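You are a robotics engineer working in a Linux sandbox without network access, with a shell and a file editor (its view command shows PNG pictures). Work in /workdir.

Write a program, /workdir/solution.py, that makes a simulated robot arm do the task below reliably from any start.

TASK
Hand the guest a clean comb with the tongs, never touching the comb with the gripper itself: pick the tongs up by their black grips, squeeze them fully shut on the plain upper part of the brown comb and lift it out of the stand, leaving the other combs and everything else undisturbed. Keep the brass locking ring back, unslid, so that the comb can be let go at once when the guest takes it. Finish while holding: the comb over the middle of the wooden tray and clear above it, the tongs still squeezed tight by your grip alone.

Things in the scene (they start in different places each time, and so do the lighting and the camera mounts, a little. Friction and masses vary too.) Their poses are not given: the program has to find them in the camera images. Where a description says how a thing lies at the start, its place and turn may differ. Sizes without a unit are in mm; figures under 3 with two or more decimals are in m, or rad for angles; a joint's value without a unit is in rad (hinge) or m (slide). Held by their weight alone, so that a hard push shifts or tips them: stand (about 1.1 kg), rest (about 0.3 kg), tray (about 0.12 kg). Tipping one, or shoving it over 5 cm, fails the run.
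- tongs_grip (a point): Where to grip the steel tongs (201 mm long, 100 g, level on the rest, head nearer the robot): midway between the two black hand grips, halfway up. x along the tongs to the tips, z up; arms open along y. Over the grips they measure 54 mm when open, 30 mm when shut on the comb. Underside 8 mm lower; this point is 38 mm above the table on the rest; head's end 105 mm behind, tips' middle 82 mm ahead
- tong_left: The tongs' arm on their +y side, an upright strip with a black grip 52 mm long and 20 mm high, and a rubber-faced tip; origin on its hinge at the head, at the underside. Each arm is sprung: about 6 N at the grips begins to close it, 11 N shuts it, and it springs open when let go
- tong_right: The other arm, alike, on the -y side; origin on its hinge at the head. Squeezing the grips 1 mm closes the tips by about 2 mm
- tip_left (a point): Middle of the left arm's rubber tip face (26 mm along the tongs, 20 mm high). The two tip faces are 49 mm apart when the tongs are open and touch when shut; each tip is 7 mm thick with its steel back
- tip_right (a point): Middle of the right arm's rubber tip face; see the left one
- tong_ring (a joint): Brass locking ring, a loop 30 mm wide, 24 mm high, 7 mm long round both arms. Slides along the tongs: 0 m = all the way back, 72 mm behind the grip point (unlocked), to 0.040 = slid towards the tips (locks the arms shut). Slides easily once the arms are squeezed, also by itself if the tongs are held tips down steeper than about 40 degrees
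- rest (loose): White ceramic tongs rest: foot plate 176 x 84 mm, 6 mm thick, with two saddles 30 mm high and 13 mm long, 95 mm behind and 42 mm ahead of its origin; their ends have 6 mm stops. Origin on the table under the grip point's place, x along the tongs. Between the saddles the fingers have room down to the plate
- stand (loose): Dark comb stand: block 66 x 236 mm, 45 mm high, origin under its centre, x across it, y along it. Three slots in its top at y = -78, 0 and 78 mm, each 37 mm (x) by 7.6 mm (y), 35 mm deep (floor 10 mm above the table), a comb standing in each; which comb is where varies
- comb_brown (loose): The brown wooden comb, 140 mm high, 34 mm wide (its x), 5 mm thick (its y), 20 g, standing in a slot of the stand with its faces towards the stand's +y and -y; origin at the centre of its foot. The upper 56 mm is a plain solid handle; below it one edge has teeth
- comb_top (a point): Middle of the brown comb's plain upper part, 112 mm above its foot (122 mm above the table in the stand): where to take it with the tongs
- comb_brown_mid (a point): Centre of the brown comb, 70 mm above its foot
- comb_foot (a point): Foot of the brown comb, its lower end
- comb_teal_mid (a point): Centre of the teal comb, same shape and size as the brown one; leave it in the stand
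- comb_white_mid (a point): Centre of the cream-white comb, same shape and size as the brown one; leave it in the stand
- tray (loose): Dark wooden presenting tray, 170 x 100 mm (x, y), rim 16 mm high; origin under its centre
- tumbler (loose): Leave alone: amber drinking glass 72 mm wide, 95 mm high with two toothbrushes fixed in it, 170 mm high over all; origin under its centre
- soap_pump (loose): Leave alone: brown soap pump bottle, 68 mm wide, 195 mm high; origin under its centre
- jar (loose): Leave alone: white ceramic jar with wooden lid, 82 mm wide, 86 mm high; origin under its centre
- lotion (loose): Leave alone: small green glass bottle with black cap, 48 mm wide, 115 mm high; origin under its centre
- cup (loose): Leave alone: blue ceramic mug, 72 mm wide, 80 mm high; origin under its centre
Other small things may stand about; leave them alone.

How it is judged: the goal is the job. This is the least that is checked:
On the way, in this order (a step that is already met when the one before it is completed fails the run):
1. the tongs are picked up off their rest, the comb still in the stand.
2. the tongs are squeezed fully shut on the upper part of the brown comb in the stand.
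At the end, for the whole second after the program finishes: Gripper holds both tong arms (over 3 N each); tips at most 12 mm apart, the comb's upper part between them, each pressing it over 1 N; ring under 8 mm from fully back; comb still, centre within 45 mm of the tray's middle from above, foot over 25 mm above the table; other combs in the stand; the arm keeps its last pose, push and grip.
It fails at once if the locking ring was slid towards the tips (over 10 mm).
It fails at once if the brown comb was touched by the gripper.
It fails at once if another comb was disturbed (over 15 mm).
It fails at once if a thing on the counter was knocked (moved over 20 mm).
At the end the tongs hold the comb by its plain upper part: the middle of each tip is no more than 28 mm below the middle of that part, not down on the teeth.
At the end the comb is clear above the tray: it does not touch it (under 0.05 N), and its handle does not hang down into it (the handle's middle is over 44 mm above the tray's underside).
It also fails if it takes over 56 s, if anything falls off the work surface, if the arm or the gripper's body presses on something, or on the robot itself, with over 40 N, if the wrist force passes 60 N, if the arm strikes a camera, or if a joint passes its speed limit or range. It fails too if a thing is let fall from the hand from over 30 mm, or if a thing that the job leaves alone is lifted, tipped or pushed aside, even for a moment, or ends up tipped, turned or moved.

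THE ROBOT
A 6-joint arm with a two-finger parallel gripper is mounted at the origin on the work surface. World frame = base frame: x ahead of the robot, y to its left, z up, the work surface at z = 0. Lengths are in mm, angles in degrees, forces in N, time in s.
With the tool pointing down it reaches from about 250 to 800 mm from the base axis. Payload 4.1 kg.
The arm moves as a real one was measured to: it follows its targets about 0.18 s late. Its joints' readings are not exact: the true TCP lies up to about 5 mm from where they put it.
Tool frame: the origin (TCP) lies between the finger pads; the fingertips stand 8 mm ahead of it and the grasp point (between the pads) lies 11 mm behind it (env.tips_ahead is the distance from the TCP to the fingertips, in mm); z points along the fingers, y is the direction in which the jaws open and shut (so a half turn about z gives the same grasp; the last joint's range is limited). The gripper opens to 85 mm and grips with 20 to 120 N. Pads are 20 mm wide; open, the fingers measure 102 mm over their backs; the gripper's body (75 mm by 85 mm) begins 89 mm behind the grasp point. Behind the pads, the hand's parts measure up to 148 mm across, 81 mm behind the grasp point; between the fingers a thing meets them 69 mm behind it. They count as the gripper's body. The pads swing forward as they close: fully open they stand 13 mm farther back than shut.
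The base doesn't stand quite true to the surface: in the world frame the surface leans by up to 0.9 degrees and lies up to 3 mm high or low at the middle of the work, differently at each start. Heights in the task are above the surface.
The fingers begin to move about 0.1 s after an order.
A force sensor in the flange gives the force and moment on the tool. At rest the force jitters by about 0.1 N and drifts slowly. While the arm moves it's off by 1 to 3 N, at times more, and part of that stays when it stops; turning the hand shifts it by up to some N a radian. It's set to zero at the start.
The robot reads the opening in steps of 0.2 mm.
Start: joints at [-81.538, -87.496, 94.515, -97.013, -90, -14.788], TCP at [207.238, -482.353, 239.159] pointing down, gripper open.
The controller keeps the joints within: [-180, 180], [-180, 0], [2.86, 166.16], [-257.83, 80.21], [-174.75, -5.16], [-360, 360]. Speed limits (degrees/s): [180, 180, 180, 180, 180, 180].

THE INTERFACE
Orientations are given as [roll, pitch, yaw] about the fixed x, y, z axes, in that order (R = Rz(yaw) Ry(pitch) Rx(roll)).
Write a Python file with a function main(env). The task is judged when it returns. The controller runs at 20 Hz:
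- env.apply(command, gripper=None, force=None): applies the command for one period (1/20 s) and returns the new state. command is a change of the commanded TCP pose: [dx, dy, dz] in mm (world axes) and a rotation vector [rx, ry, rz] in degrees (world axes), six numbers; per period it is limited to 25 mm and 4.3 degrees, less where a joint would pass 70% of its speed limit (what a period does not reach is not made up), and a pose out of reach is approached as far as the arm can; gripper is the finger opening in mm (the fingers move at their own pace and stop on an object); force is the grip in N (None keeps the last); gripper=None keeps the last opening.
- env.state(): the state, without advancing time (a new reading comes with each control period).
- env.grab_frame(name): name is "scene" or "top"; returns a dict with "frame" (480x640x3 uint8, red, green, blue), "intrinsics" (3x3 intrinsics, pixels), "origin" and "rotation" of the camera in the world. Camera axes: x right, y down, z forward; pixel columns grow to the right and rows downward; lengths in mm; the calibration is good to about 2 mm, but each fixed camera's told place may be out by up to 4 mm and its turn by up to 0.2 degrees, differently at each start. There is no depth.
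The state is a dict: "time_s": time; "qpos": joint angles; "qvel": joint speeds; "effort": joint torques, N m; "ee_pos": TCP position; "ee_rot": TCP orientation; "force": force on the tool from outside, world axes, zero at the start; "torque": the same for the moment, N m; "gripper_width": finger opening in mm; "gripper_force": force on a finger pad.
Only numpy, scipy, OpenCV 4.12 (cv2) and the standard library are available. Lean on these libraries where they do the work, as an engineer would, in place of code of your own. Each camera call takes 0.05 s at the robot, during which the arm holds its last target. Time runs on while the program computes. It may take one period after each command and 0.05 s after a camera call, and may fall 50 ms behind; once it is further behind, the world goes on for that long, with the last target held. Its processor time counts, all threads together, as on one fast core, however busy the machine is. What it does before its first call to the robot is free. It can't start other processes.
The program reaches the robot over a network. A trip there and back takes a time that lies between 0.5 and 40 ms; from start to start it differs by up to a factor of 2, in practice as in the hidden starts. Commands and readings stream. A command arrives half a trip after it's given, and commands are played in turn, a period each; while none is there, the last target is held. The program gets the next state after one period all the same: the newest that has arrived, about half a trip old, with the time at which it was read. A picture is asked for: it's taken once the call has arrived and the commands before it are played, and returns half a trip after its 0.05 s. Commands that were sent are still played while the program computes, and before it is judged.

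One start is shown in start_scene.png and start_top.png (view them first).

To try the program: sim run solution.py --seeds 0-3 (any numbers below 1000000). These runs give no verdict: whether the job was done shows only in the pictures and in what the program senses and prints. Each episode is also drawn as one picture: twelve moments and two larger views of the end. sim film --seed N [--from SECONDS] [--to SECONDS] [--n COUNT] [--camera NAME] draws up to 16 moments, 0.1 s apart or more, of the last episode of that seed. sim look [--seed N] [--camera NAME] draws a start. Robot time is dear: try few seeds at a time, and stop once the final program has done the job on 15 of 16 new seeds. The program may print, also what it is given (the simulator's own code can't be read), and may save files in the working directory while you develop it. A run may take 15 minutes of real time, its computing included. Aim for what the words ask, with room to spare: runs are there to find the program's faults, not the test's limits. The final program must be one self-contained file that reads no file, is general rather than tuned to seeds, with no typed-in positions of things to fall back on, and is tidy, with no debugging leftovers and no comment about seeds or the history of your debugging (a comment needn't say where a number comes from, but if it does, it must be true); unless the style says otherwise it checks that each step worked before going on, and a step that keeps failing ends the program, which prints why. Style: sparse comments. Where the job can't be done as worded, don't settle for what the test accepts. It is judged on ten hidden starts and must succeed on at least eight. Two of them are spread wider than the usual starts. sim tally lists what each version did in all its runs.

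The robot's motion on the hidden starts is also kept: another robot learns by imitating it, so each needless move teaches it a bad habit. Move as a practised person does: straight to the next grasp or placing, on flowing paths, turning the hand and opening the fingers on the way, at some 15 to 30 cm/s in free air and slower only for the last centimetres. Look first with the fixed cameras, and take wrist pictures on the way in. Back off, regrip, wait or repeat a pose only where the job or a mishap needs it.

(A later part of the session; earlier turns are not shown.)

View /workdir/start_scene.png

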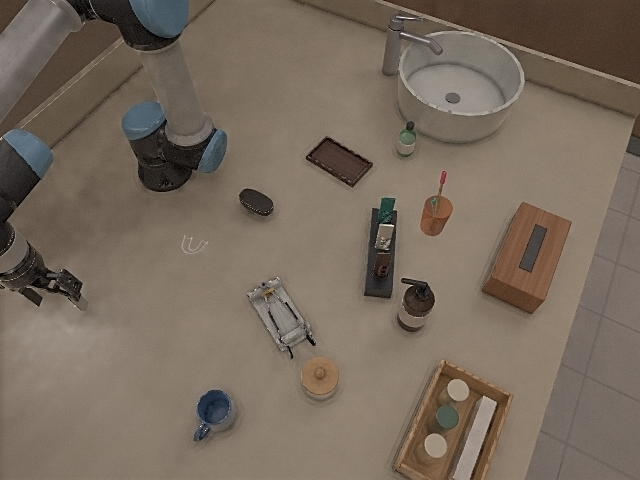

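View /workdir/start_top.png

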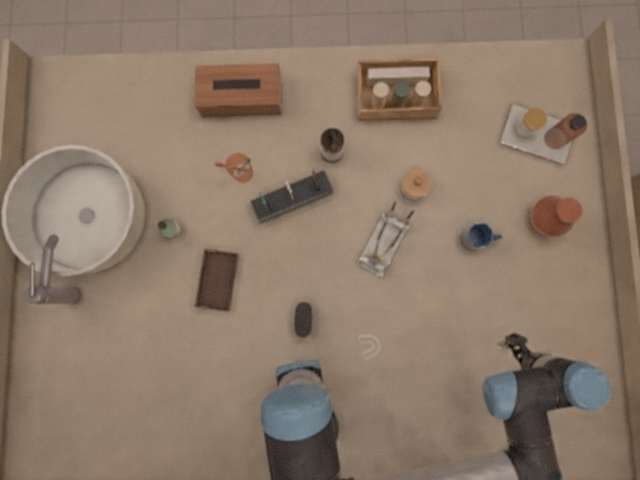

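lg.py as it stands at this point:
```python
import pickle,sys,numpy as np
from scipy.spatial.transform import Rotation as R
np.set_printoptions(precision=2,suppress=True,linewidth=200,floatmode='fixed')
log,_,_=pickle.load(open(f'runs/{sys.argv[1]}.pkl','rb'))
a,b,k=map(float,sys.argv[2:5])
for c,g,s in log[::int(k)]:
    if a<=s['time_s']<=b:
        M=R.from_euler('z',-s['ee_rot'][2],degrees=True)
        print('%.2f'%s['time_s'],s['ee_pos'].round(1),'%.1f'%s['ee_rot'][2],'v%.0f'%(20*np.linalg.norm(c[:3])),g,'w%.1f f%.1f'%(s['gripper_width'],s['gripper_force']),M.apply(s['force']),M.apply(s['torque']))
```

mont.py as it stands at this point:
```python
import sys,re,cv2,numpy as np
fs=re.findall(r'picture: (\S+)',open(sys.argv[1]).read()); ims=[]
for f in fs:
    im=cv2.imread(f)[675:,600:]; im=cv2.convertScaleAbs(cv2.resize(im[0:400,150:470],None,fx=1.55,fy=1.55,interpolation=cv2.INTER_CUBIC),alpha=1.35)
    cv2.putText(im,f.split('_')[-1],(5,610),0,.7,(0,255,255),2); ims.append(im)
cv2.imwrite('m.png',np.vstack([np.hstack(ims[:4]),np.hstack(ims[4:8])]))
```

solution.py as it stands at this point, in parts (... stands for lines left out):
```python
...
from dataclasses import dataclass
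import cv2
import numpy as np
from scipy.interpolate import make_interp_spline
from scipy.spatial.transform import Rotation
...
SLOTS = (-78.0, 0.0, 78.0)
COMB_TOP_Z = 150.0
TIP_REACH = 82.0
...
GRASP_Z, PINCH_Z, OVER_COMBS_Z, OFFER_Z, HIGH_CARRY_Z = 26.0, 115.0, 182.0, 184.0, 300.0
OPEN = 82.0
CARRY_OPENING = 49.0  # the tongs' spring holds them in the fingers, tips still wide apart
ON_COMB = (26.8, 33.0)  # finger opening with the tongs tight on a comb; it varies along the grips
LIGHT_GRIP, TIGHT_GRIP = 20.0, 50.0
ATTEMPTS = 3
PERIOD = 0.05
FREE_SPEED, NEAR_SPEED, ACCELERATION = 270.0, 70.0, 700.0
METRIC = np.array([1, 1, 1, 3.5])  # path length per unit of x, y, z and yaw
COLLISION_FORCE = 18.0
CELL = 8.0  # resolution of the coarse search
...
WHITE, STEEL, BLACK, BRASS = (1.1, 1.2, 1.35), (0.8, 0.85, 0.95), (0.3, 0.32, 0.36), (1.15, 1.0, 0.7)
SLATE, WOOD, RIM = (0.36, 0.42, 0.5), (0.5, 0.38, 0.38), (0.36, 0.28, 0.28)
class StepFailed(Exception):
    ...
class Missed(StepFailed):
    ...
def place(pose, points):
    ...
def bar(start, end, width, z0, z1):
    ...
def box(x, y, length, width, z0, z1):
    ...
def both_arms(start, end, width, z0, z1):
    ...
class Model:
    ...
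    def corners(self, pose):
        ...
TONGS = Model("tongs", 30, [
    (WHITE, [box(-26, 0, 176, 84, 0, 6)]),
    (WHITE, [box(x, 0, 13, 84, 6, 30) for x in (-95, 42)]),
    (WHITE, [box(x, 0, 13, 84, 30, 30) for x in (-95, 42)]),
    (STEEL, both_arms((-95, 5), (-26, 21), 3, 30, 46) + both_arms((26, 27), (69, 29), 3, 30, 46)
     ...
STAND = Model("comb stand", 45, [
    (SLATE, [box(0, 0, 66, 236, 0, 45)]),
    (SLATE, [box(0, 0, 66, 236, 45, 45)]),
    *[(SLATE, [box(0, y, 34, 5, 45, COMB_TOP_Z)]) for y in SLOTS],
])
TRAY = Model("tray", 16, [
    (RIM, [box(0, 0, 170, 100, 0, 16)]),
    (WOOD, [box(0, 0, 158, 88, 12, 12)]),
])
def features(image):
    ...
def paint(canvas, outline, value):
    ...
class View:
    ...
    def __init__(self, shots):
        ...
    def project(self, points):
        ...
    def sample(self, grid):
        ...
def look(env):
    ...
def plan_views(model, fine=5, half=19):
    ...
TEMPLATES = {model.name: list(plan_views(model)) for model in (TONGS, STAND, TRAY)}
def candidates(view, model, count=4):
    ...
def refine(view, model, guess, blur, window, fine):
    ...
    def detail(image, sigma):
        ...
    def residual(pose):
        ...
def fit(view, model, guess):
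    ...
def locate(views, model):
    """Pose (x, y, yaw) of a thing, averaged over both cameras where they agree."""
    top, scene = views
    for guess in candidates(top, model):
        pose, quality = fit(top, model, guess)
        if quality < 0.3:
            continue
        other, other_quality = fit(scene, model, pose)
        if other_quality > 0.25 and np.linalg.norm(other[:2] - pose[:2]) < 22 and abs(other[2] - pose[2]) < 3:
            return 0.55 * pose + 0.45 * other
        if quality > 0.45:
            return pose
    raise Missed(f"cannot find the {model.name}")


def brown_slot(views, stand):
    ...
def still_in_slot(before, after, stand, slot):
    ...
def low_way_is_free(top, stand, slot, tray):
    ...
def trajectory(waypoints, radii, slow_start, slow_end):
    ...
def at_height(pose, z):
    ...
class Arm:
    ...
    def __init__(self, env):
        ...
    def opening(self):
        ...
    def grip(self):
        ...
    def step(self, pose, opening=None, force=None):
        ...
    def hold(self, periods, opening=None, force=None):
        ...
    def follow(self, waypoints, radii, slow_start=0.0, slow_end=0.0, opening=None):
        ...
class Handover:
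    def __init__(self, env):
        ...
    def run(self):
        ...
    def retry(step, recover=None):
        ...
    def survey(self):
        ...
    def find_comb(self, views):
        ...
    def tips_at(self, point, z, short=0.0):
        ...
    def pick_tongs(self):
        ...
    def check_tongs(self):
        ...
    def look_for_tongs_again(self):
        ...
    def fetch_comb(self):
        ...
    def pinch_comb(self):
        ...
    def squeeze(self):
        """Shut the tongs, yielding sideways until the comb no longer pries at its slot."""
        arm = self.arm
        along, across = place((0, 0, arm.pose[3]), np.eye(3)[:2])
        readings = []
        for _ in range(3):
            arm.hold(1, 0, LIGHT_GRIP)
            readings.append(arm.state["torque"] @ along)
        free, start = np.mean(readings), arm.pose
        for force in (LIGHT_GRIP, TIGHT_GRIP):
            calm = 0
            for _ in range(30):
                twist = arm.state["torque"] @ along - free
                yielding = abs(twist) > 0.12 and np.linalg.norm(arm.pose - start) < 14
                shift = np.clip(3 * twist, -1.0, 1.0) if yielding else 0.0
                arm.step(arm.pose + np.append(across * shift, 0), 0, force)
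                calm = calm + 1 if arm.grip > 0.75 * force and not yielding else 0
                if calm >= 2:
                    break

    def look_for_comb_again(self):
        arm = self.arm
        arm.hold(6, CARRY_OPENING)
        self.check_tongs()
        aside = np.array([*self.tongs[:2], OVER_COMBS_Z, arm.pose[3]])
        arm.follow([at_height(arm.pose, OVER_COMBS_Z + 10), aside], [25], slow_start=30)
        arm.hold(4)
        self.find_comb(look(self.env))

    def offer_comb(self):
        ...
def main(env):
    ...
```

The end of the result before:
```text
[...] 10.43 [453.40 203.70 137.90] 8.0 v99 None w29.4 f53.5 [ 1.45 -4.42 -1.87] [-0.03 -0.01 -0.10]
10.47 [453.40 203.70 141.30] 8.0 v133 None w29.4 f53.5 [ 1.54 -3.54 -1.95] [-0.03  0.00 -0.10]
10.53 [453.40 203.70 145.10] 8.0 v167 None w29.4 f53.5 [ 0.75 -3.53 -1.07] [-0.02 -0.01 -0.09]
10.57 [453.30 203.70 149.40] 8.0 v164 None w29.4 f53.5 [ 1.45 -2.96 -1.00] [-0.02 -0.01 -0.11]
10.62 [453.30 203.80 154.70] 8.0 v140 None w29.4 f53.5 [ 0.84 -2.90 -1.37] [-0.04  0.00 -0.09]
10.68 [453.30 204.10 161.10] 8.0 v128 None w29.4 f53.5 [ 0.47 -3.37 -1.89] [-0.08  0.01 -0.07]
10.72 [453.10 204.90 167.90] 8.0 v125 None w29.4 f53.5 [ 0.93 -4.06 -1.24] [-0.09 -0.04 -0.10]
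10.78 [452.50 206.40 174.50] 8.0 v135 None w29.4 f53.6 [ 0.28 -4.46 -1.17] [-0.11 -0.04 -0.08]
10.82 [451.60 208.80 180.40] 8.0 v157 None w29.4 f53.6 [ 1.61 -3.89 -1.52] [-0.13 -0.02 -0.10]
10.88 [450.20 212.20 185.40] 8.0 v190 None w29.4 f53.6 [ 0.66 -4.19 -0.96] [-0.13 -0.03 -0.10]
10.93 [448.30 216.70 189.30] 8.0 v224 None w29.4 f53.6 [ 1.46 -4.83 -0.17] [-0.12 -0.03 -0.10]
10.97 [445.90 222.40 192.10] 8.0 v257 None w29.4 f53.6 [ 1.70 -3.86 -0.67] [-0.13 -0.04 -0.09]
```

```bash
cd /workdir; cat > t6.py <<'E'
import numpy as np
def run(x0,dead,kl,kt,gl,gt,delay,old=False):
    x=0;cmd=0;q=[0]*delay;y=0;n=0;pk=0
    for k,g,cap in((kl,gl,.33),(kt,gt,1.0)):
        calm=0
        for i in range(30):
            e=x0-x; tw=np.clip(k*np.sign(e)*max(abs(e)-dead,0),-cap,cap)
            if cap==1: pk=max(pk,abs(tw))
            if old: cmd+=np.clip(3*tw,-1,1)*(abs(tw)>.12)
            else: cmd=x+np.clip(g*tw,-3,3)
            q.append(cmd); y+=.6*(q.pop(0)-y); x+=.42*(y-x); n+=1
            calm=calm+1 if abs(tw)<.12 else 0
            if calm>=2: break
    return n,round(pk,2)
for name,a in(('old',(0,0,True)),('8/2',(8,2,False)),('10/2',(10,2,False)),('6/2',(6,2,False))):
  for delay in(2,3):
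    print(name,delay,[run(x0,d,kl,kt,a[0],a[1],delay,a[2]) for x0 in(2.5,6,9) for d,kl,kt in((0,.15,.33),(0,.3,.5),(1,.1,.2))])
E
python3 t6.py
python3 - <<'E'
import pickle,glob
from solution import *
log,shots,end=pickle.load(open(glob.glob('runs/*.pkl')[0],'rb'))
V=[View([s for n,s in shots[:4] if n==k]) for k in('top','scene')]
for m in (TONGS,STAND,TRAY):
    a=fit(V[0],m,next(candidates(V[0],m))); b=fit(V[1],m,a[0]); print(a,b[0]-a[0],b[1])
E
```

```text
old 2 [(38, np.float64(0.94)), (60, np.float64(1.0)), (8, np.float64(0.1)), (59, np.float64(0.96)), (60, np.float64(1.0)), (12, 0), (54, np.float64(0.92)), (60, np.float64(1.0)), (15, 0)]
old 3 [(39, np.float64(1.0)), (60, np.float64(1.0)), (9, np.float64(0.1)), (60, np.float64(1.0)), (60, np.float64(1.0)), (13, 0), (60, np.float64(1.0)), (60, np.float64(1.0)), (16, 0)]
8/2 2 [(9, np.float64(0.03)), (13, np.float64(0.31)), (8, np.float64(0.14)), (16, np.float64(0.01)), (24, np.float64(0.21)), (14, np.float64(0.11)), (22, np.float64(0.02)), (29, np.float64(0.2)), (20, np.float64(0.14))]
8/2 3 [(10, np.float64(0.04)), (16, np.float64(0.35)), (9, np.float64(0.14)), (19, np.float64(0.03)), (24, np.float64(0.38)), (17, np.float64(0.12)), (25, np.float64(0.03)), (31, np.float64(0.39)), (23, np.float64(0.15))]
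10/2 2 [(9, np.float64(0.1)), (22, np.float64(0.42)), (7, np.float64(0.1)), (15, np.float64(0.1)), (37, np.float64(0.43)), (12, np.float64(0.09)), (20, np.float64(0.1)), (32, np.float64(0.42)), (18, np.float64(0.06))]
10/2 3 [(13, np.float64(0.13)), (15, np.float64(0.49)), (8, np.float64(0.1)), (20, np.float64(0.13)), (23, np.float64(0.54)), (14, np.float64(0.09)), (26, np.float64(0.14)), (29, np.float64(0.54)), (20, np.float64(0.09))]
6/2 2 [(11, np.float64(0.09)), (14, np.float64(0.17)), (10, np.float64(0.15)), (20, np.float64(0.09)), (23, np.float64(0.16)), (19, np.float64(0.15)), (27, np.float64(0.11)), (30, np.float64(0.15)), (27, np.float64(0.17))]
6/2 3 [(12, np.float64(0.12)), (17, np.float64(0.21)), (11, np.float64(0.16)), (23, np.float64(0.1)), (27, np.float64(0.21)), (22, np.float64(0.18)), (32, np.float64(0.11)), (37, np.float64(0.21)), (31, np.float64(0.16))]
(array([ 498.44355697, -343.35719226,  -20.75970102]), np.float32(0.65726644)) [-2.88476266  4.41654825 -0.49343299] 0.16570616
(array([543.59243532, 135.74006817,   8.14317   ]), np.float32(0.7467923)) [ 3.49743022  9.96937634 -0.28971503] 0.6197827
(array([451.32091629, 403.15820315,  13.25802805]), np.float32(0.80671644)) [5.99525315 9.03902122 0.01043689] 0.62378883
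```

```bash
cd /workdir; python3 - <<'E'
s=open('solution.py').read()
def rep(a,b):
    global s
    assert s.count(a)==1,a
    s=s.replace(a,b)
rep("""        other, other_quality = fit(scene, model, pose)
        if other_quality > 0.25 and np.linalg.norm(other[:2] - pose[:2]) < 22 and abs(other[2] - pose[2]) < 3:
            return 0.55 * pose + 0.45 * other
""","""        for start in place(pose, [[0, y, 0] for y in (0, 8, -8)]):
            other, other_quality = fit(scene, model, np.append(start[:2], pose[2]))
            gap = other - pose
            if other_quality > 0.28 and np.linalg.norm(gap[:2]) < 22 and abs(gap[2]) < 3:
                return pose + 0.45 * gap
""")
i=s.index("        for force in (LIGHT_GRIP, TIGHT_GRIP):"); j=s.index("    def look_for_comb_again")
s=s[:i]+"""        # Yield in mm per N m; the tight tongs are much the stiffer.
        for force, compliance in ((LIGHT_GRIP, 7.0), (TIGHT_GRIP, 2.0)):
            calm = 0
            for _ in range(35):
                twist = arm.state["torque"] @ along - free
                # Lead from where the hand is, not from its target, or its lag makes it swing.
                reached = (arm.state["ee_pos"] - start[:3]) @ across
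                shift = np.clip(reached + np.clip(compliance * twist, -3, 3), -14, 14)
                arm.step(start + np.append(across * shift, 0), 0, force)
                calm = calm + 1 if arm.grip > 0.75 * force and abs(twist) < 0.12 else 0
                if calm >= 2:
                    break

"""+s[j:]
open('solution.py','w').write(s)
E
cp runs/*.pkl /tmp/old109.pkl; python3 - <<'E'
import pickle
from solution import *
log,shots,end=pickle.load(open('/tmp/old109.pkl','rb'))
V=[View([s for n,s in shots[:4] if n==k]) for k in('top','scene')]; print(locate(V,TONGS))
E
rm runs/*; cat solution.py devhook.py devtail.py > dev.py; for s in 109 1 2; do sim run dev.py --seeds $s | grep -v drawn; done; sim tally | tail -1; python3 lg.py f3946d 7.6 9 1; python3 lg.py 278c72 7.2 9 1
```

```text
[ 498.64161117 -337.21859545  -20.79902559]
seed 109: ran (12.07 s, 0.53 s of it while the program computed)
  peaks (forces smoothed over 0.04 s; joint_speed as a share of its limit): {'wrist_N': 7.02, 'joint_speed': 0.2}
  printed:
    [ 498.6 -337.2  -20.8] [545.2 140.2   8. ] 78.0 [454.  407.2  13.3] True
    squeeze at 7.58 took 0.75 shift 2.3 w 29.2 f 55.5
    Holding the brown comb over the tray
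    /workdir/runs/f3946d.pkl
1 run
seed 1: ran (13.02 s, 0.71 s of it while the program computed)
  peaks (forces smoothed over 0.04 s; joint_speed as a share of its limit): {'wrist_N': 6.62, 'joint_speed': 0.2}
  printed:
    [ 547.2 -303.   -25.1] [501.4  94.3  26.5] -78.0 [564.8 285.5 -13. ] False
    squeeze at 7.14 took 1.15 shift 5.1 w 29.2 f 55.5
    Holding the brown comb over the tray
    /workdir/runs/278c72.pkl
1 run
seed 2: ran (14.03 s, 1.05 s of it while the program computed)
  peaks (forces smoothed over 0.04 s; joint_speed as a share of its limit): {'wrist_N': 6.84, 'joint_speed': 0.29}
  printed:
    [ 553.6 -304.8   12.4] [535.2 -81.1 -33.2] 0.0 [545.1 389.8  14.3] False
    squeeze at 7.84 took 0.70 shift 1.7 w 27.8 f 55.4
    Holding the brown comb over the tray
    /workdir/runs/2aa05c.pkl
1 run
The program as it stands hasn't run.
7.62 [451.70 205.80 116.60] 8.0 v0 0 w49.1 f6.2 [ 0.47 -3.44 -0.87] [-0.00 -0.05 -0.06]
7.67 [452.20 205.90 115.90] 8.0 v0 0 w49.1 f6.2 [ 0.37 -3.44 -0.51] [ 0.01 -0.04 -0.06]
7.72 [452.50 205.90 115.50] 8.0 v0 0 w48.7 f5.9 [ 0.32 -3.30 -0.51] [ 0.02 -0.06 -0.07]
7.78 [452.70 206.00 115.20] 8.0 v1 0 w42.0 f8.4 [ 0.64 -3.81 -0.23] [ 0.03 -0.03 -0.07]
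7.83 [452.90 206.00 115.10] 8.0 v2 0 w34.7 f10.9 [ 0.26 -3.72 -0.09] [ 0.04 -0.04 -0.05]
7.88 [452.90 206.10 115.00] 8.0 v2 0 w30.9 f22.4 [-0.02 -2.65  0.21] [0.35 0.01 0.01]
7.92 [452.90 206.20 115.00] 8.0 v45 0 w30.9 f22.3 [-0.12 -2.75 -0.00] [0.35 0.02 0.01]
7.97 [453.00 206.20 115.00] 8.0 v1 0 w30.9 f22.3 [ 0.01 -2.98  0.05] [0.31 0.01 0.02]
8.03 [452.90 206.60 115.00] 8.0 v4 0 w30.9 f22.0 [ 0.05 -3.07  0.12] [ 0.28  0.02 -0.01]
8.07 [452.90 207.20 115.00] 8.0 v3 0 w30.9 f21.6 [ 0.01 -3.85 -0.44] [ 0.21 -0.01 -0.02]
8.12 [452.80 207.70 115.00] 8.0 v3 0 w30.9 f21.5 [-0.26 -3.76 -0.56] [ 0.12 -0.03 -0.05]
8.18 [452.80 208.00 115.00] 8.0 v5 0 w30.9 f21.5 [ 0.07 -4.26 -0.42] [ 0.05 -0.04 -0.08]
8.22 [452.70 208.20 114.90] 8.0 v3 0 w30.9 f21.5 [ 0.34 -4.29 -0.30] [ 0.01 -0.03 -0.08]
8.28 [452.70 208.30 114.90] 8.0 v1 0 w29.2 f49.7 [ 0.57 -4.44 -0.25] [ 0.02 -0.01 -0.08]
8.32 [452.80 208.40 115.00] 8.0 v3 0 w29.2 f55.5 [ 0.47 -4.21  0.39] [ 0.01 -0.05 -0.08]
8.38 [452.80 208.30 115.00] 8.0 v26 None w29.2 f55.5 [ 0.26 -4.26  0.44] [ 0.02 -0.03 -0.09]
8.43 [452.80 208.30 115.00] 8.0 v43 None w29.2 f55.5 [ 0.57 -4.42  0.08] [ 0.03 -0.04 -0.08]
8.47 [452.70 208.30 115.20] 8.0 v68 None w29.2 f55.4 [ 1.03 -4.21 -0.86] [ 0.02 -0.10 -0.09]
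8.53 [452.70 208.30 115.80] 8.0 v69 None w29.2 f55.4 [ 1.27 -3.91 -1.50] [ 0.00  0.00 -0.08]
8.57 [452.60 208.30 117.10] 8.0 v69 None w29.2 f55.4 [ 1.63 -4.06 -1.70] [ 0.00  0.00 -0.09]
8.62 [452.60 208.30 119.20] 8.0 v69 None w29.2 f55.4 [ 1.25 -4.28 -2.17] [-0.02  0.01 -0.08]
8.68 [452.60 208.30 121.80] 8.0 v69 None w29.2 f55.4 [ 0.58 -4.05 -2.27] [-0.01  0.01 -0.07]
8.72 [452.70 208.30 124.70] 8.0 v69 None w29.2 f55.3 [ 1.23 -4.10 -2.03] [-0.03  0.01 -0.08]
8.78 [452.70 208.30 127.90] 8.0 v69 None w29.2 f55.3 [ 1.14 -3.97 -2.04] [ 0.01 -0.00 -0.09]
8.82 [452.70 208.40 131.10] 8.0 v69 None w29.2 f55.3 [ 1.31 -3.69 -1.99] [ 0.01  0.00 -0.10]
8.88 [452.70 208.40 134.50] 8.0 v69 None w29.2 f55.3 [ 1.27 -3.99 -1.79] [ 0.02 -0.00 -0.10]
8.93 [452.70 208.40 137.90] 8.0 v82 None w29.2 f55.3 [ 1.85 -3.90 -1.35] [ 0.02 -0.00 -0.09]
8.97 [452.70 208.40 141.30] 8.0 v115 None w29.2 f55.3 [ 1.79 -2.43 -0.87] [ 0.03 -0.01 -0.11]
7.24 [462.00 -12.50 115.90] 26.5 v0 0 w49.1 f6.3 [ 5.37  8.68 -1.16] [ 0.05 -0.06  0.18]
7.29 [462.30 -12.30 115.50] 26.5 v0 0 w48.7 f6.1 [ 5.32  8.43 -0.48] [ 0.06 -0.07  0.16]
7.34 [462.50 -12.20 115.20] 26.5 v3 0 w42.0 f8.6 [ 5.35  9.11 -0.58] [ 0.04 -0.07  0.15]
7.39 [462.60 -12.20 115.10] 26.5 v3 0 w34.7 f11.4 [ 5.12  8.66 -0.55] [ 0.04 -0.06  0.18]
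7.44 [462.70 -12.20 115.10] 26.5 v0 0 w31.5 f21.7 [ 4.82  8.01 -0.16] [-0.31 -0.01  0.08]
7.49 [462.80 -12.20 115.00] 26.5 v51 0 w31.5 f21.5 [ 4.92  7.95 -0.40] [-0.32  0.02  0.07]
7.54 [462.80 -12.30 115.00] 26.5 v2 0 w31.5 f21.5 [ 4.70  8.20 -0.32] [-0.28  0.03  0.09]
7.59 [463.00 -12.70 115.00] 26.5 v5 0 w31.5 f21.1 [ 4.84  8.26 -0.45] [-0.27  0.02  0.08]
7.64 [463.30 -13.20 115.00] 26.5 v7 0 w31.5 f20.4 [ 5.05  7.99 -0.34] [-0.27  0.01  0.10]
7.69 [463.60 -13.70 115.00] 26.5 v14 0 w31.5 f19.8 [ 5.27  7.96 -0.61] [-0.24 -0.01  0.11]
7.74 [463.80 -14.00 115.00] 26.5 v6 0 w31.5 f19.7 [5.55 8.09 0.20] [-0.21 -0.01  0.11]
7.79 [463.90 -14.40 115.00] 26.5 v4 0 w31.5 f19.7 [5.32 8.15 0.00] [-0.20 -0.03  0.11]
7.84 [464.10 -14.80 115.00] 26.5 v6 0 w31.5 f19.7 [ 5.66  8.87 -0.14] [-0.20 -0.03  0.11]
7.89 [464.30 -15.10 115.00] 26.5 v8 0 w31.5 f19.7 [ 5.77  8.28 -0.49] [-0.18 -0.03  0.11]
7.94 [464.40 -15.40 115.00] 26.5 v5 0 w31.3 f19.7 [ 5.85  8.15 -0.11] [-0.17 -0.03  0.11]
7.99 [464.60 -15.70 115.00] 26.5 v5 0 w31.3 f19.7 [6.02 8.40 0.24] [-0.15 -0.03  0.10]
8.04 [464.70 -16.00 115.00] 26.5 v3 0 w31.3 f19.8 [ 5.55  8.40 -0.25] [-0.11 -0.04  0.14]
8.09 [464.90 -16.20 115.00] 26.5 v2 0 w31.3 f19.8 [5.73 8.76 0.07] [-0.05 -0.04  0.15]
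8.14 [465.00 -16.40 115.00] 26.5 v3 0 w31.3 f19.8 [6.02 8.93 0.08] [-0.02 -0.05  0.17]
8.19 [465.10 -16.60 115.00] 26.5 v1 0 w31.3 f19.8 [ 6.01  9.39 -0.23] [ 0.03 -0.04  0.17]
8.24 [465.10 -16.70 115.00] 26.5 v5 0 w29.6 f44.5 [5.58 9.30 0.64] [ 0.07 -0.02  0.20]
8.29 [465.20 -16.80 115.00] 26.5 v1 0 w29.2 f55.5 [5.52 9.48 1.22] [ 0.11 -0.04  0.18]
8.34 [465.20 -16.80 115.00] 26.5 v26 None w29.2 f55.5 [5.81 8.97 1.01] [ 0.11 -0.04  0.19]
8.39 [465.20 -16.70 115.00] 26.5 v43 None w29.2 f55.5 [5.60 9.06 0.90] [ 0.09 -0.03  0.18]
8.44 [465.10 -16.70 115.20] 26.5 v68 None w29.2 f55.4 [ 5.74  9.42 -0.29] [ 0.08 -0.09  0.17]
8.49 [465.00 -16.70 115.90] 26.5 v70 None w29.2 f55.3 [ 6.22  9.09 -1.60] [ 0.04 -0.02  0.18]
8.54 [465.00 -16.60 117.20] 26.5 v70 None w29.2 f55.3 [ 5.73  9.55 -2.05] [ 0.06 -0.03  0.18]
8.59 [465.00 -16.60 119.20] 26.5 v70 None w29.2 f55.3 [ 5.85  9.45 -2.02] [ 0.04 -0.03  0.16]
8.64 [465.00 -16.70 121.90] 26.5 v70 None w29.2 f55.3 [ 5.36  9.29 -1.65] [ 0.06 -0.02  0.16]
8.69 [465.10 -16.70 124.90] 26.5 v70 None w29.2 f55.3 [ 5.51  8.84 -2.33] [ 0.04 -0.02  0.16]
8.74 [465.10 -16.70 128.00] 26.5 v70 None w29.2 f55.3 [ 5.89  8.47 -2.19] [ 0.05 -0.02  0.17]
8.79 [465.10 -16.70 131.40] 26.5 v70 None w29.2 f55.3 [ 6.35  8.95 -1.90] [ 0.05 -0.01  0.19]
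8.84 [465.10 -16.70 134.70] 26.5 v73 None w29.2 f55.3 [ 5.66  8.04 -1.13] [ 0.05 -0.03  0.16]
8.89 [465.10 -16.70 138.20] 26.5 v99 None w29.2 f55.3 [ 5.14  8.51 -2.05] [ 0.04 -0.02  0.18]
8.94 [465.10 -16.70 141.60] 26.5 v134 None w29.2 f55.3 [ 5.20  9.23 -2.59] [ 0.04 -0.02  0.16]
8.99 [465.10 -16.70 145.40] 26.5 v169 None w29.2 f55.3 [ 5.74  8.82 -2.40] [ 0.05 -0.01  0.17]
```

```bash
cd /workdir; sim run solution.py --seeds 200-207 | tee b1.txt | grep -v -e drawn -e printed; python3 mont.py b1.txt; sim tally | tail -2
```

View /workdir/m.png

```text
seed 200: ran (11.35 s, 0.45 s of it while the program computed)
  peaks (forces smoothed over 0.04 s; joint_speed as a share of its limit): {'wrist_N': 6.27, 'joint_speed': 0.19}
    Holding the brown comb over the tray
seed 201: ran (11.1 s, 0.6 s of it while the program computed)
  peaks (forces smoothed over 0.04 s; joint_speed as a share of its limit): {'wrist_N': 7.87, 'joint_speed': 0.21}
    Holding the brown comb over the tray
seed 202: ran (11.93 s, 0.45 s of it while the program computed)
  peaks (forces smoothed over 0.04 s; joint_speed as a share of its limit): {'wrist_N': 8.0, 'joint_speed': 0.21}
    Holding the brown comb over the tray
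seed 203: ran (12.94 s, 0.44 s of it while the program computed)
  peaks (forces smoothed over 0.04 s; joint_speed as a share of its limit): {'wrist_N': 7.0, 'joint_speed': 0.21}
    Holding the brown comb over the tray
seed 204: ran (11.68 s, 0.58 s of it while the program computed)
  peaks (forces smoothed over 0.04 s; joint_speed as a share of its limit): {'wrist_N': 8.17, 'joint_speed': 0.2}
    Holding the brown comb over the tray
seed 205: ran (11.01 s, 0.56 s of it while the program computed)
  peaks (forces smoothed over 0.04 s; joint_speed as a share of its limit): {'wrist_N': 8.34, 'joint_speed': 0.2}
    Holding the brown comb over the tray
seed 206: ran (11.87 s, 0.51 s of it while the program computed)
  peaks (forces smoothed over 0.04 s; joint_speed as a share of its limit): {'wrist_N': 8.6, 'joint_speed': 0.21}
    Holding the brown comb over the tray
seed 207: ran (11.37 s, 0.43 s of it while the program computed)
  peaks (forces smoothed over 0.04 s; joint_speed as a share of its limit): {'wrist_N': 6.97, 'joint_speed': 0.19}
    Holding the brown comb over the tray
8 run
version 8, dev.py: 3 runs, on seeds 1-2,109; peak wrist force 7 N, highest fall 2 mm, largest shift of a thing to be left alone 0 mm
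version 9, solution.py as it stands: 8 runs, on seeds 200-207; peak wrist force 9 N, highest fall 2 mm, largest shift of a thing to be left alone 0 mm
```

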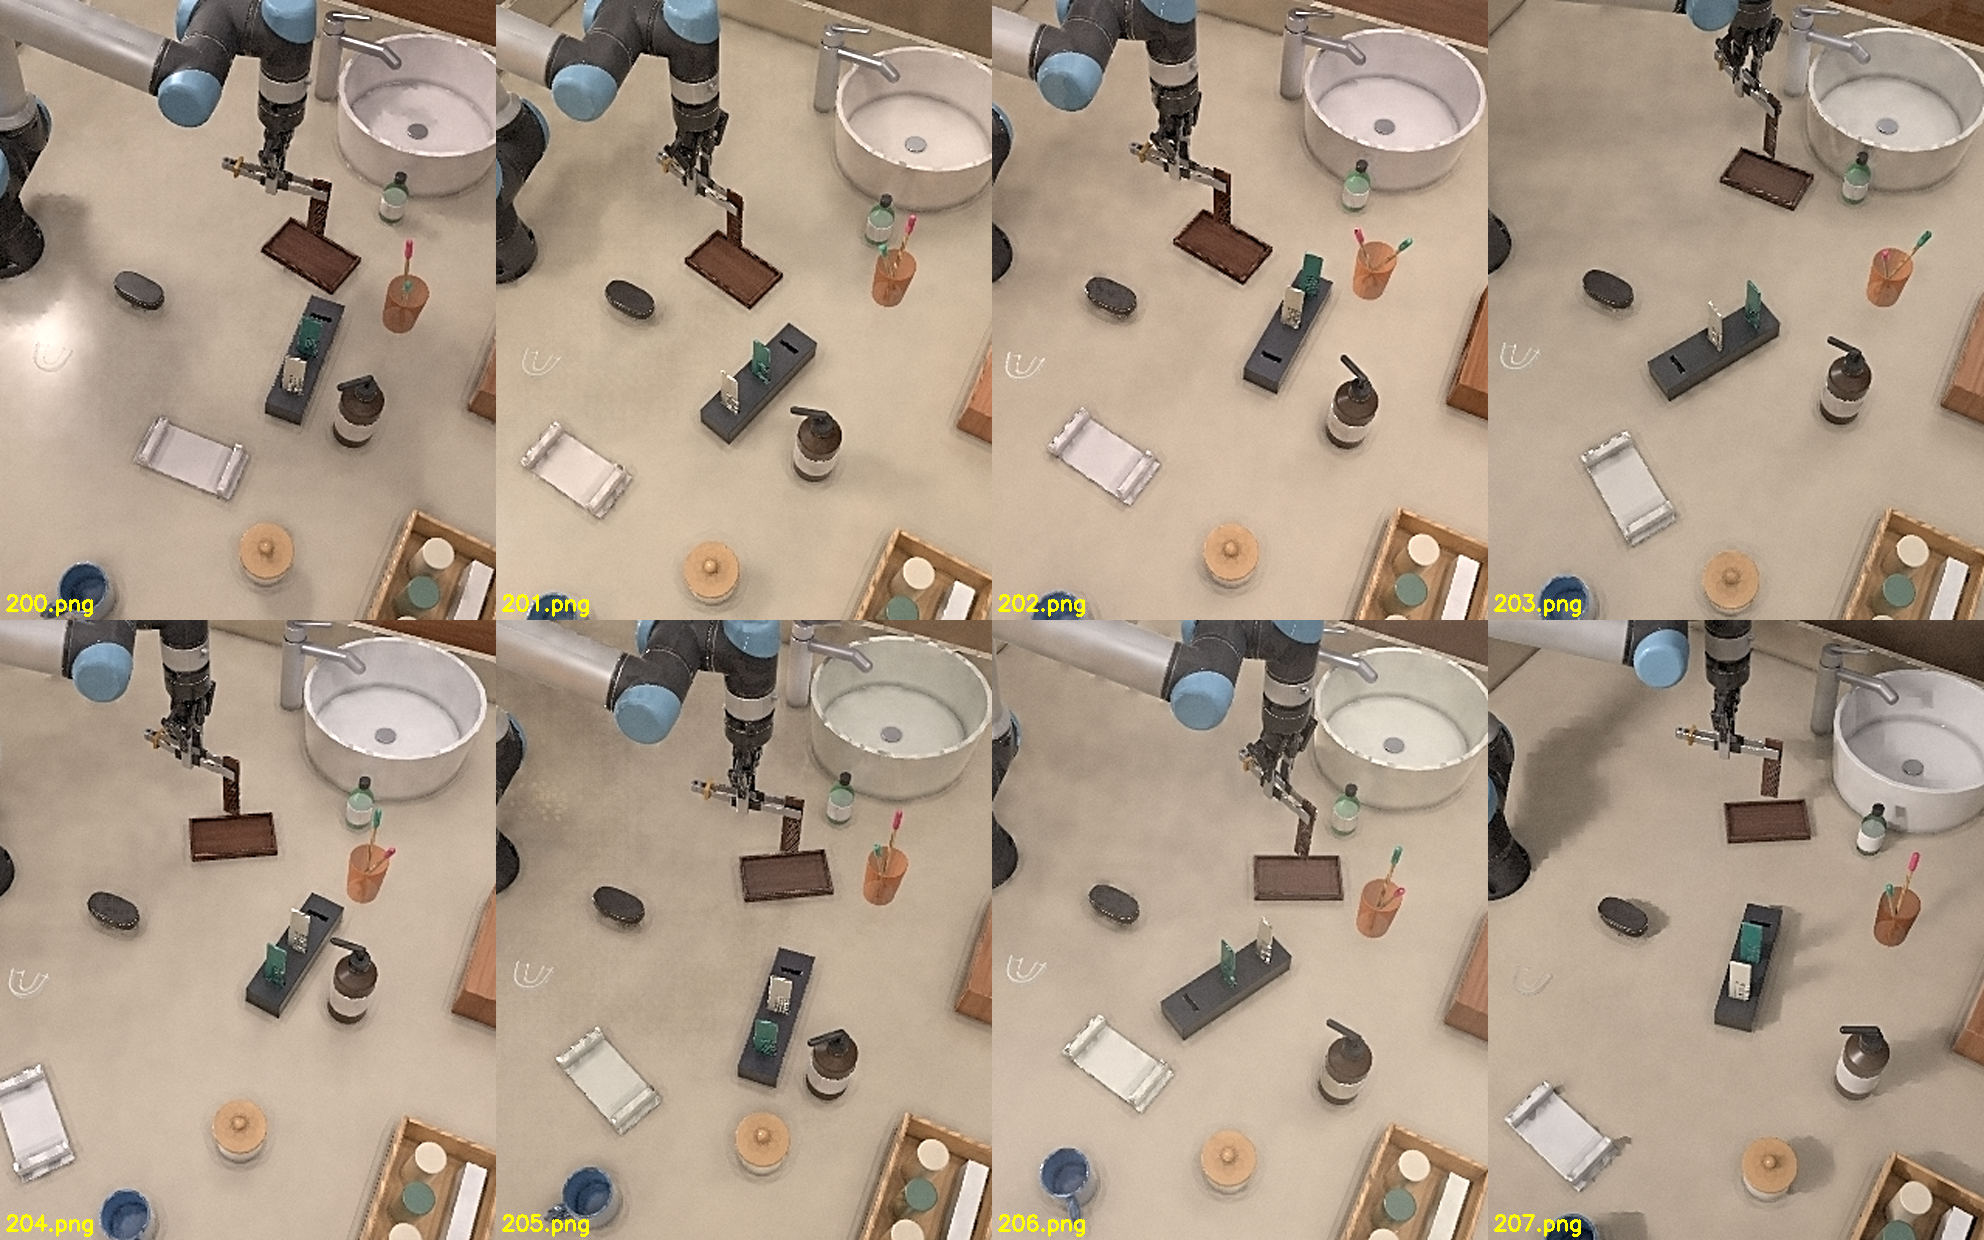

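```bash
cd /workdir; sim run solution.py --seeds 208-215 | tee b2.txt | grep -v -e drawn -e printed; python3 mont.py b2.txt; sim tally | tail -1; sed -n '/^# The job/,$p' solution.py
```

View /workdir/m.png

```text
seed 208: ran (11.88 s, 0.51 s of it while the program computed)
  peaks (forces smoothed over 0.04 s; joint_speed as a share of its limit): {'wrist_N': 7.36, 'joint_speed': 0.2}
    Holding the brown comb over the tray
seed 209: ran (12.52 s, 0.92 s of it while the program computed)
  peaks (forces smoothed over 0.04 s; joint_speed as a share of its limit): {'wrist_N': 7.94, 'joint_speed': 0.2}
    Holding the brown comb over the tray
seed 210: ran (12.33 s, 0.58 s of it while the program computed)
  peaks (forces smoothed over 0.04 s; joint_speed as a share of its limit): {'wrist_N': 7.48, 'joint_speed': 0.2}
    Holding the brown comb over the tray
seed 211: ran (12.6 s, 0.45 s of it while the program computed)
  peaks (forces smoothed over 0.04 s; joint_speed as a share of its limit): {'wrist_N': 6.15, 'joint_speed': 0.19}
    Holding the brown comb over the tray
seed 212: ran (12.02 s, 0.47 s of it while the program computed)
  peaks (forces smoothed over 0.04 s; joint_speed as a share of its limit): {'wrist_N': 7.09, 'joint_speed': 0.2}
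    Holding the brown comb over the tray
seed 213: ran (11.5 s, 0.71 s of it while the program computed)
  peaks (forces smoothed over 0.04 s; joint_speed as a share of its limit): {'wrist_N': 7.45, 'joint_speed': 0.2}
    Holding the brown comb over the tray
seed 214: ran (11.55 s, 0.47 s of it while the program computed)
  peaks (forces smoothed over 0.04 s; joint_speed as a share of its limit): {'wrist_N': 8.58, 'joint_speed': 0.2}
    Holding the brown comb over the tray
seed 215: ran (12.52 s, 0.42 s of it while the program computed)
  peaks (forces smoothed over 0.04 s; joint_speed as a share of its limit): {'wrist_N': 6.49, 'joint_speed': 0.18}
    Holding the brown comb over the tray
8 run
version 9, solution.py as it stands: 16 runs, on seeds 200-215; peak wrist force 9 N, highest fall 2 mm, largest shift of a thing to be left alone 0 mm
# The job

class Handover:
    def __init__(self, env):
        self.env = env
        self.retry(self.survey)
        self.arm = Arm(env)
        self.home = self.arm.pose
        self.flip = 0.0  # hand yaw minus tongs yaw

    def run(self):
        self.retry(self.pick_tongs, self.look_for_tongs_again)
        self.retry(self.fetch_comb, self.look_for_comb_again)

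    @staticmethod
    def retry(step, recover=None):
        for attempt in range(1, ATTEMPTS + 1):
            try:
                return step()
            except Missed as failure:
                if attempt == ATTEMPTS:
                    raise
                print(f"Trying again: {failure}")
            if recover:
                recover()

    def survey(self):
        views = look(self.env)
        self.tongs, self.tray = locate(views, TONGS), locate(views, TRAY)
        self.find_comb(views)

    def find_comb(self, views):
        self.scene_before = views[1]
        self.stand = locate(views, STAND)
        self.slot = brown_slot(views, self.stand)
        self.carry_low = low_way_is_free(views[0], self.stand, self.slot, self.tray)

    def tips_at(self, point, z, short=0.0):
        """Hand pose that puts the tips at a plan point, or short of it, square to the stand."""
        x, y, _ = place((point[0], point[1], self.stand[2]), [-TIP_REACH - short, 0, 0])
        return np.array([x, y, z, self.stand[2] + self.flip])

    def pick_tongs(self):
        arm = self.arm
        self.flip = 180.0 * round((arm.pose[3] - self.tongs[2]) / 180)
        grasp = np.array([*self.tongs[:2], GRASP_Z, self.tongs[2] + self.flip])
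        arm.follow([at_height(grasp, GRASP_Z + 100), grasp], [60], slow_end=15, opening=OPEN)
        arm.hold(1)
        arm.hold(3, CARRY_OPENING, TIGHT_GRIP)
        # Rise as the pads swing forward, so as not to press the tongs into the rest.
        for _ in range(20):
            arm.step(at_height(grasp, GRASP_Z + 1))
            if arm.opening < CARRY_OPENING + 1:
                break
        arm.hold(1)
        self.check_tongs()

    def check_tongs(self):
        if self.arm.grip < 3 or abs(self.arm.opening - CARRY_OPENING) > 3:
            raise Missed("the tongs are not in the hand")

    def look_for_tongs_again(self):
        arm = self.arm
        arm.hold(6, OPEN)
        arm.follow([at_height(arm.pose, self.home[2]), self.home], [60], slow_start=15)
        arm.hold(4)
        self.tongs = locate(look(self.env), TONGS)

    def fetch_comb(self):
        self.pinch_comb()
        self.offer_comb()

    def pinch_comb(self):
        arm = self.arm
        comb = place(self.stand, [0, self.slot, 0])
        route = [self.tips_at(comb, OVER_COMBS_Z, short=55), self.tips_at(comb, PINCH_Z)]
        if arm.pose[2] < OVER_COMBS_Z - 10:
            arm.follow([at_height(arm.pose, OVER_COMBS_Z), *route], [60, 40], slow_start=8, slow_end=25)
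        else:
            arm.follow(route, [40], slow_end=25)
        arm.hold(3)
        self.check_tongs()
        self.squeeze()
        if not ON_COMB[0] < arm.opening < ON_COMB[1] or arm.grip < 0.6 * TIGHT_GRIP:
            raise Missed(f"the tongs are not shut on the comb (opening {arm.opening:.1f} mm)")

    def squeeze(self):
        """Shut the tongs, yielding sideways until the comb no longer pries at its slot."""
        arm = self.arm
        along, across = place((0, 0, arm.pose[3]), np.eye(3)[:2])
        readings = []
        for _ in range(3):
            arm.hold(1, 0, LIGHT_GRIP)
            readings.append(arm.state["torque"] @ along)
        free, start = np.mean(readings), arm.pose
        # Yield in mm per N m; the tight tongs are much the stiffer.
        for force, compliance in ((LIGHT_GRIP, 7.0), (TIGHT_GRIP, 2.0)):
            calm = 0
            for _ in range(35):
                twist = arm.state["torque"] @ along - free
                # Lead from where the hand is, not from its target, or its lag makes it swing.
                reached = (arm.state["ee_pos"] - start[:3]) @ across
                shift = np.clip(reached + np.clip(compliance * twist, -3, 3), -14, 14)
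                arm.step(start + np.append(across * shift, 0), 0, force)
                calm = calm + 1 if arm.grip > 0.75 * force and abs(twist) < 0.12 else 0
                if calm >= 2:
                    break

    def look_for_comb_again(self):
        arm = self.arm
        arm.hold(6, CARRY_OPENING)
        self.check_tongs()
        aside = np.array([*self.tongs[:2], OVER_COMBS_Z, arm.pose[3]])
        arm.follow([at_height(arm.pose, OVER_COMBS_Z + 10), aside], [25], slow_start=30)
        arm.hold(4)
        self.find_comb(look(self.env))

    def offer_comb(self):
        arm = self.arm
        pinched = arm.opening
        offer = self.tips_at(self.tray, OFFER_Z)
        if self.carry_low:
            arm.follow([at_height(arm.pose, OFFER_Z + 15), offer], [35], slow_start=35)
        else:
            arm.follow([at_height(arm.pose, HIGH_CARRY_Z), at_height(offer, HIGH_CARRY_Z), offer],
                       [80, 80], slow_start=35)
        arm.hold(5)
        scene = View([self.env.grab_frame("scene")])
        if still_in_slot(self.scene_before, scene, self.stand, self.slot):
            raise Missed("the comb is still in the stand")
        if arm.opening < pinched - 1.5 or arm.grip < 0.6 * TIGHT_GRIP:
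            raise StepFailed("the comb has slipped out of the tongs")
        if np.linalg.norm(arm.state["ee_pos"] - offer[:3]) > 10:
            raise StepFailed("the hand did not reach the tray")


def main(env):
    try:
        Handover(env).run()
    except StepFailed as failure:
        print(f"Stopped: {failure}")
    else:
        print("Holding the brown comb over the tray")
```

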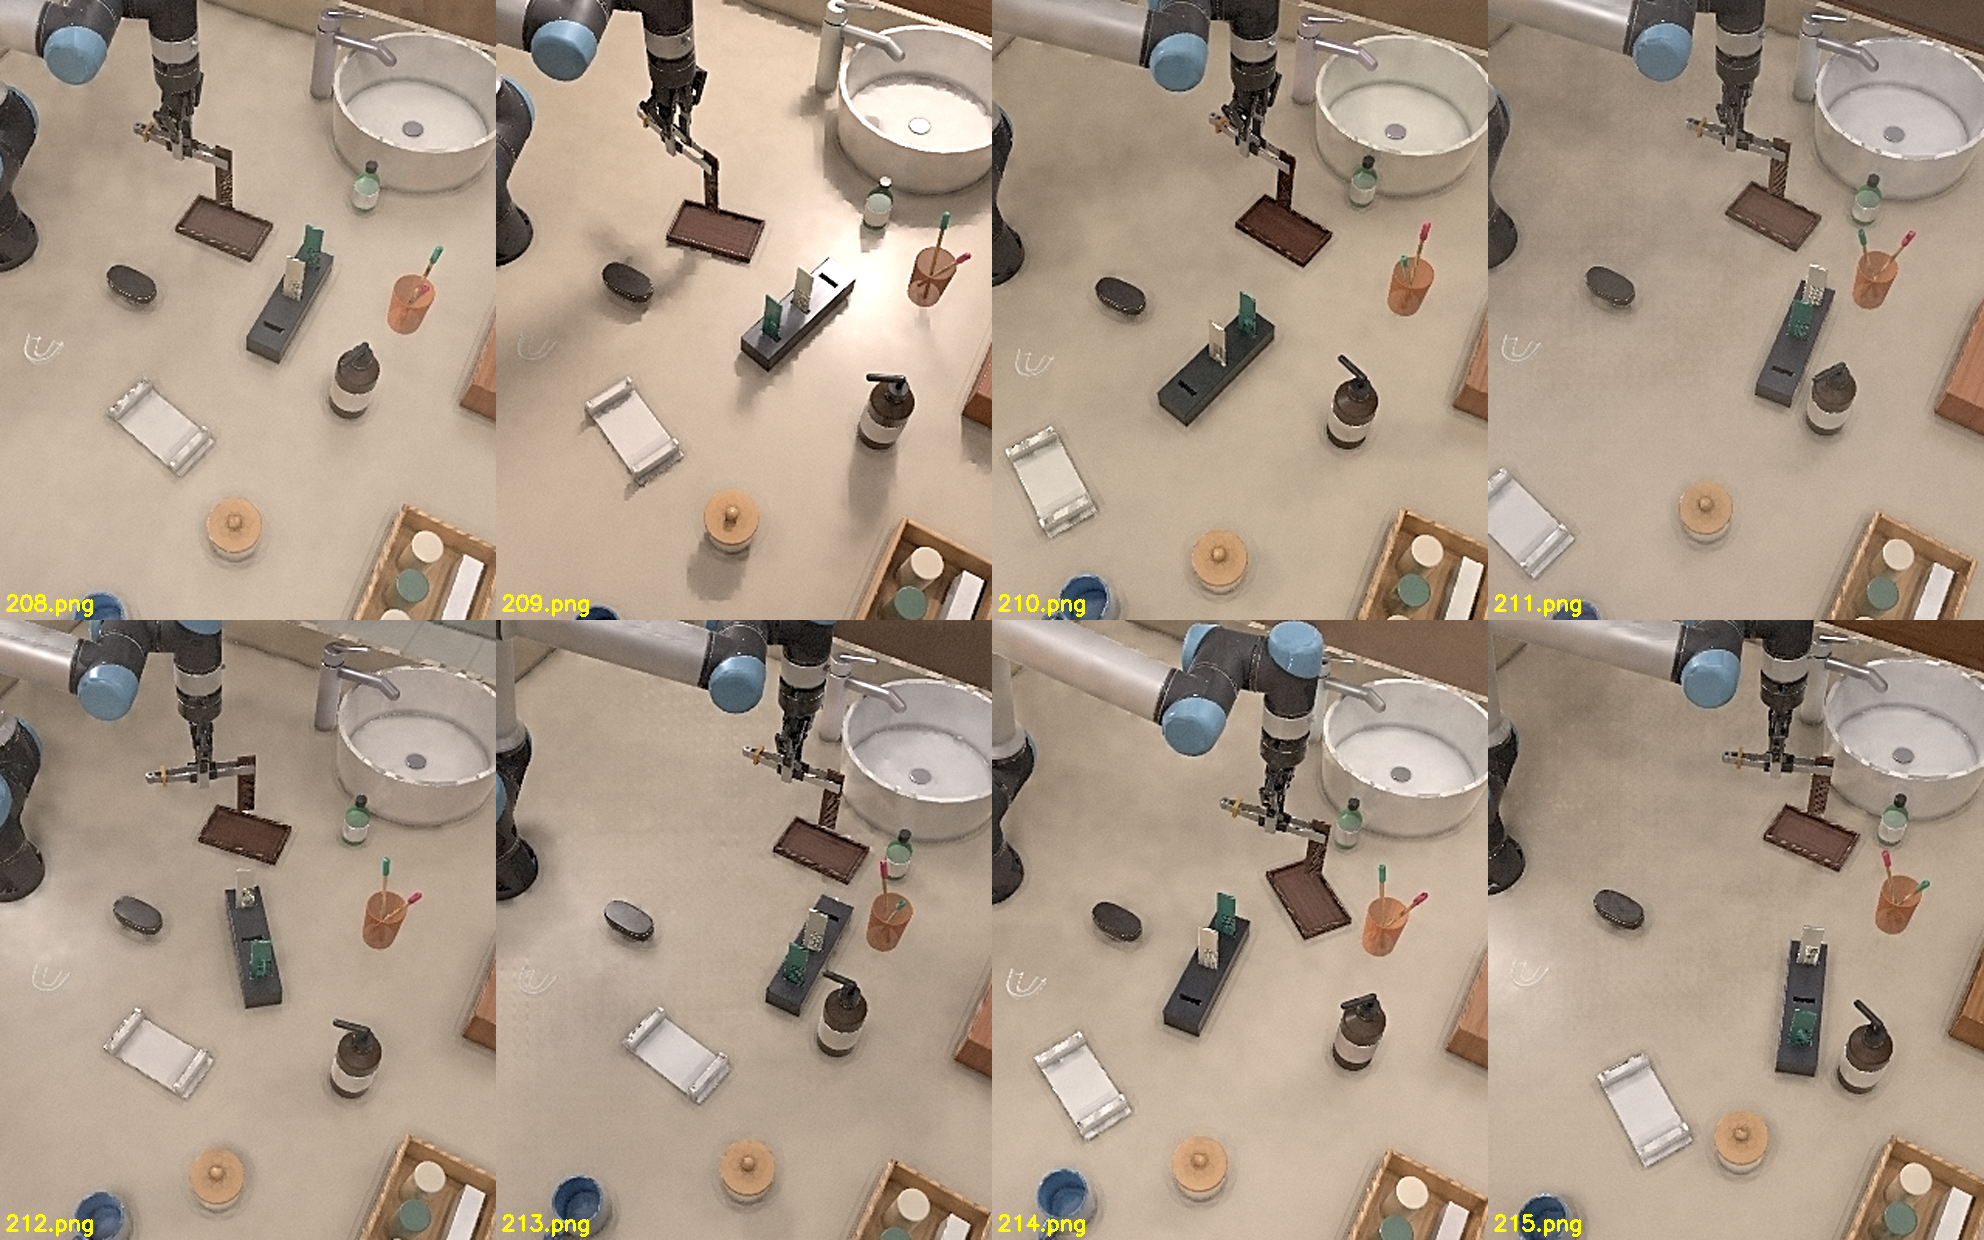

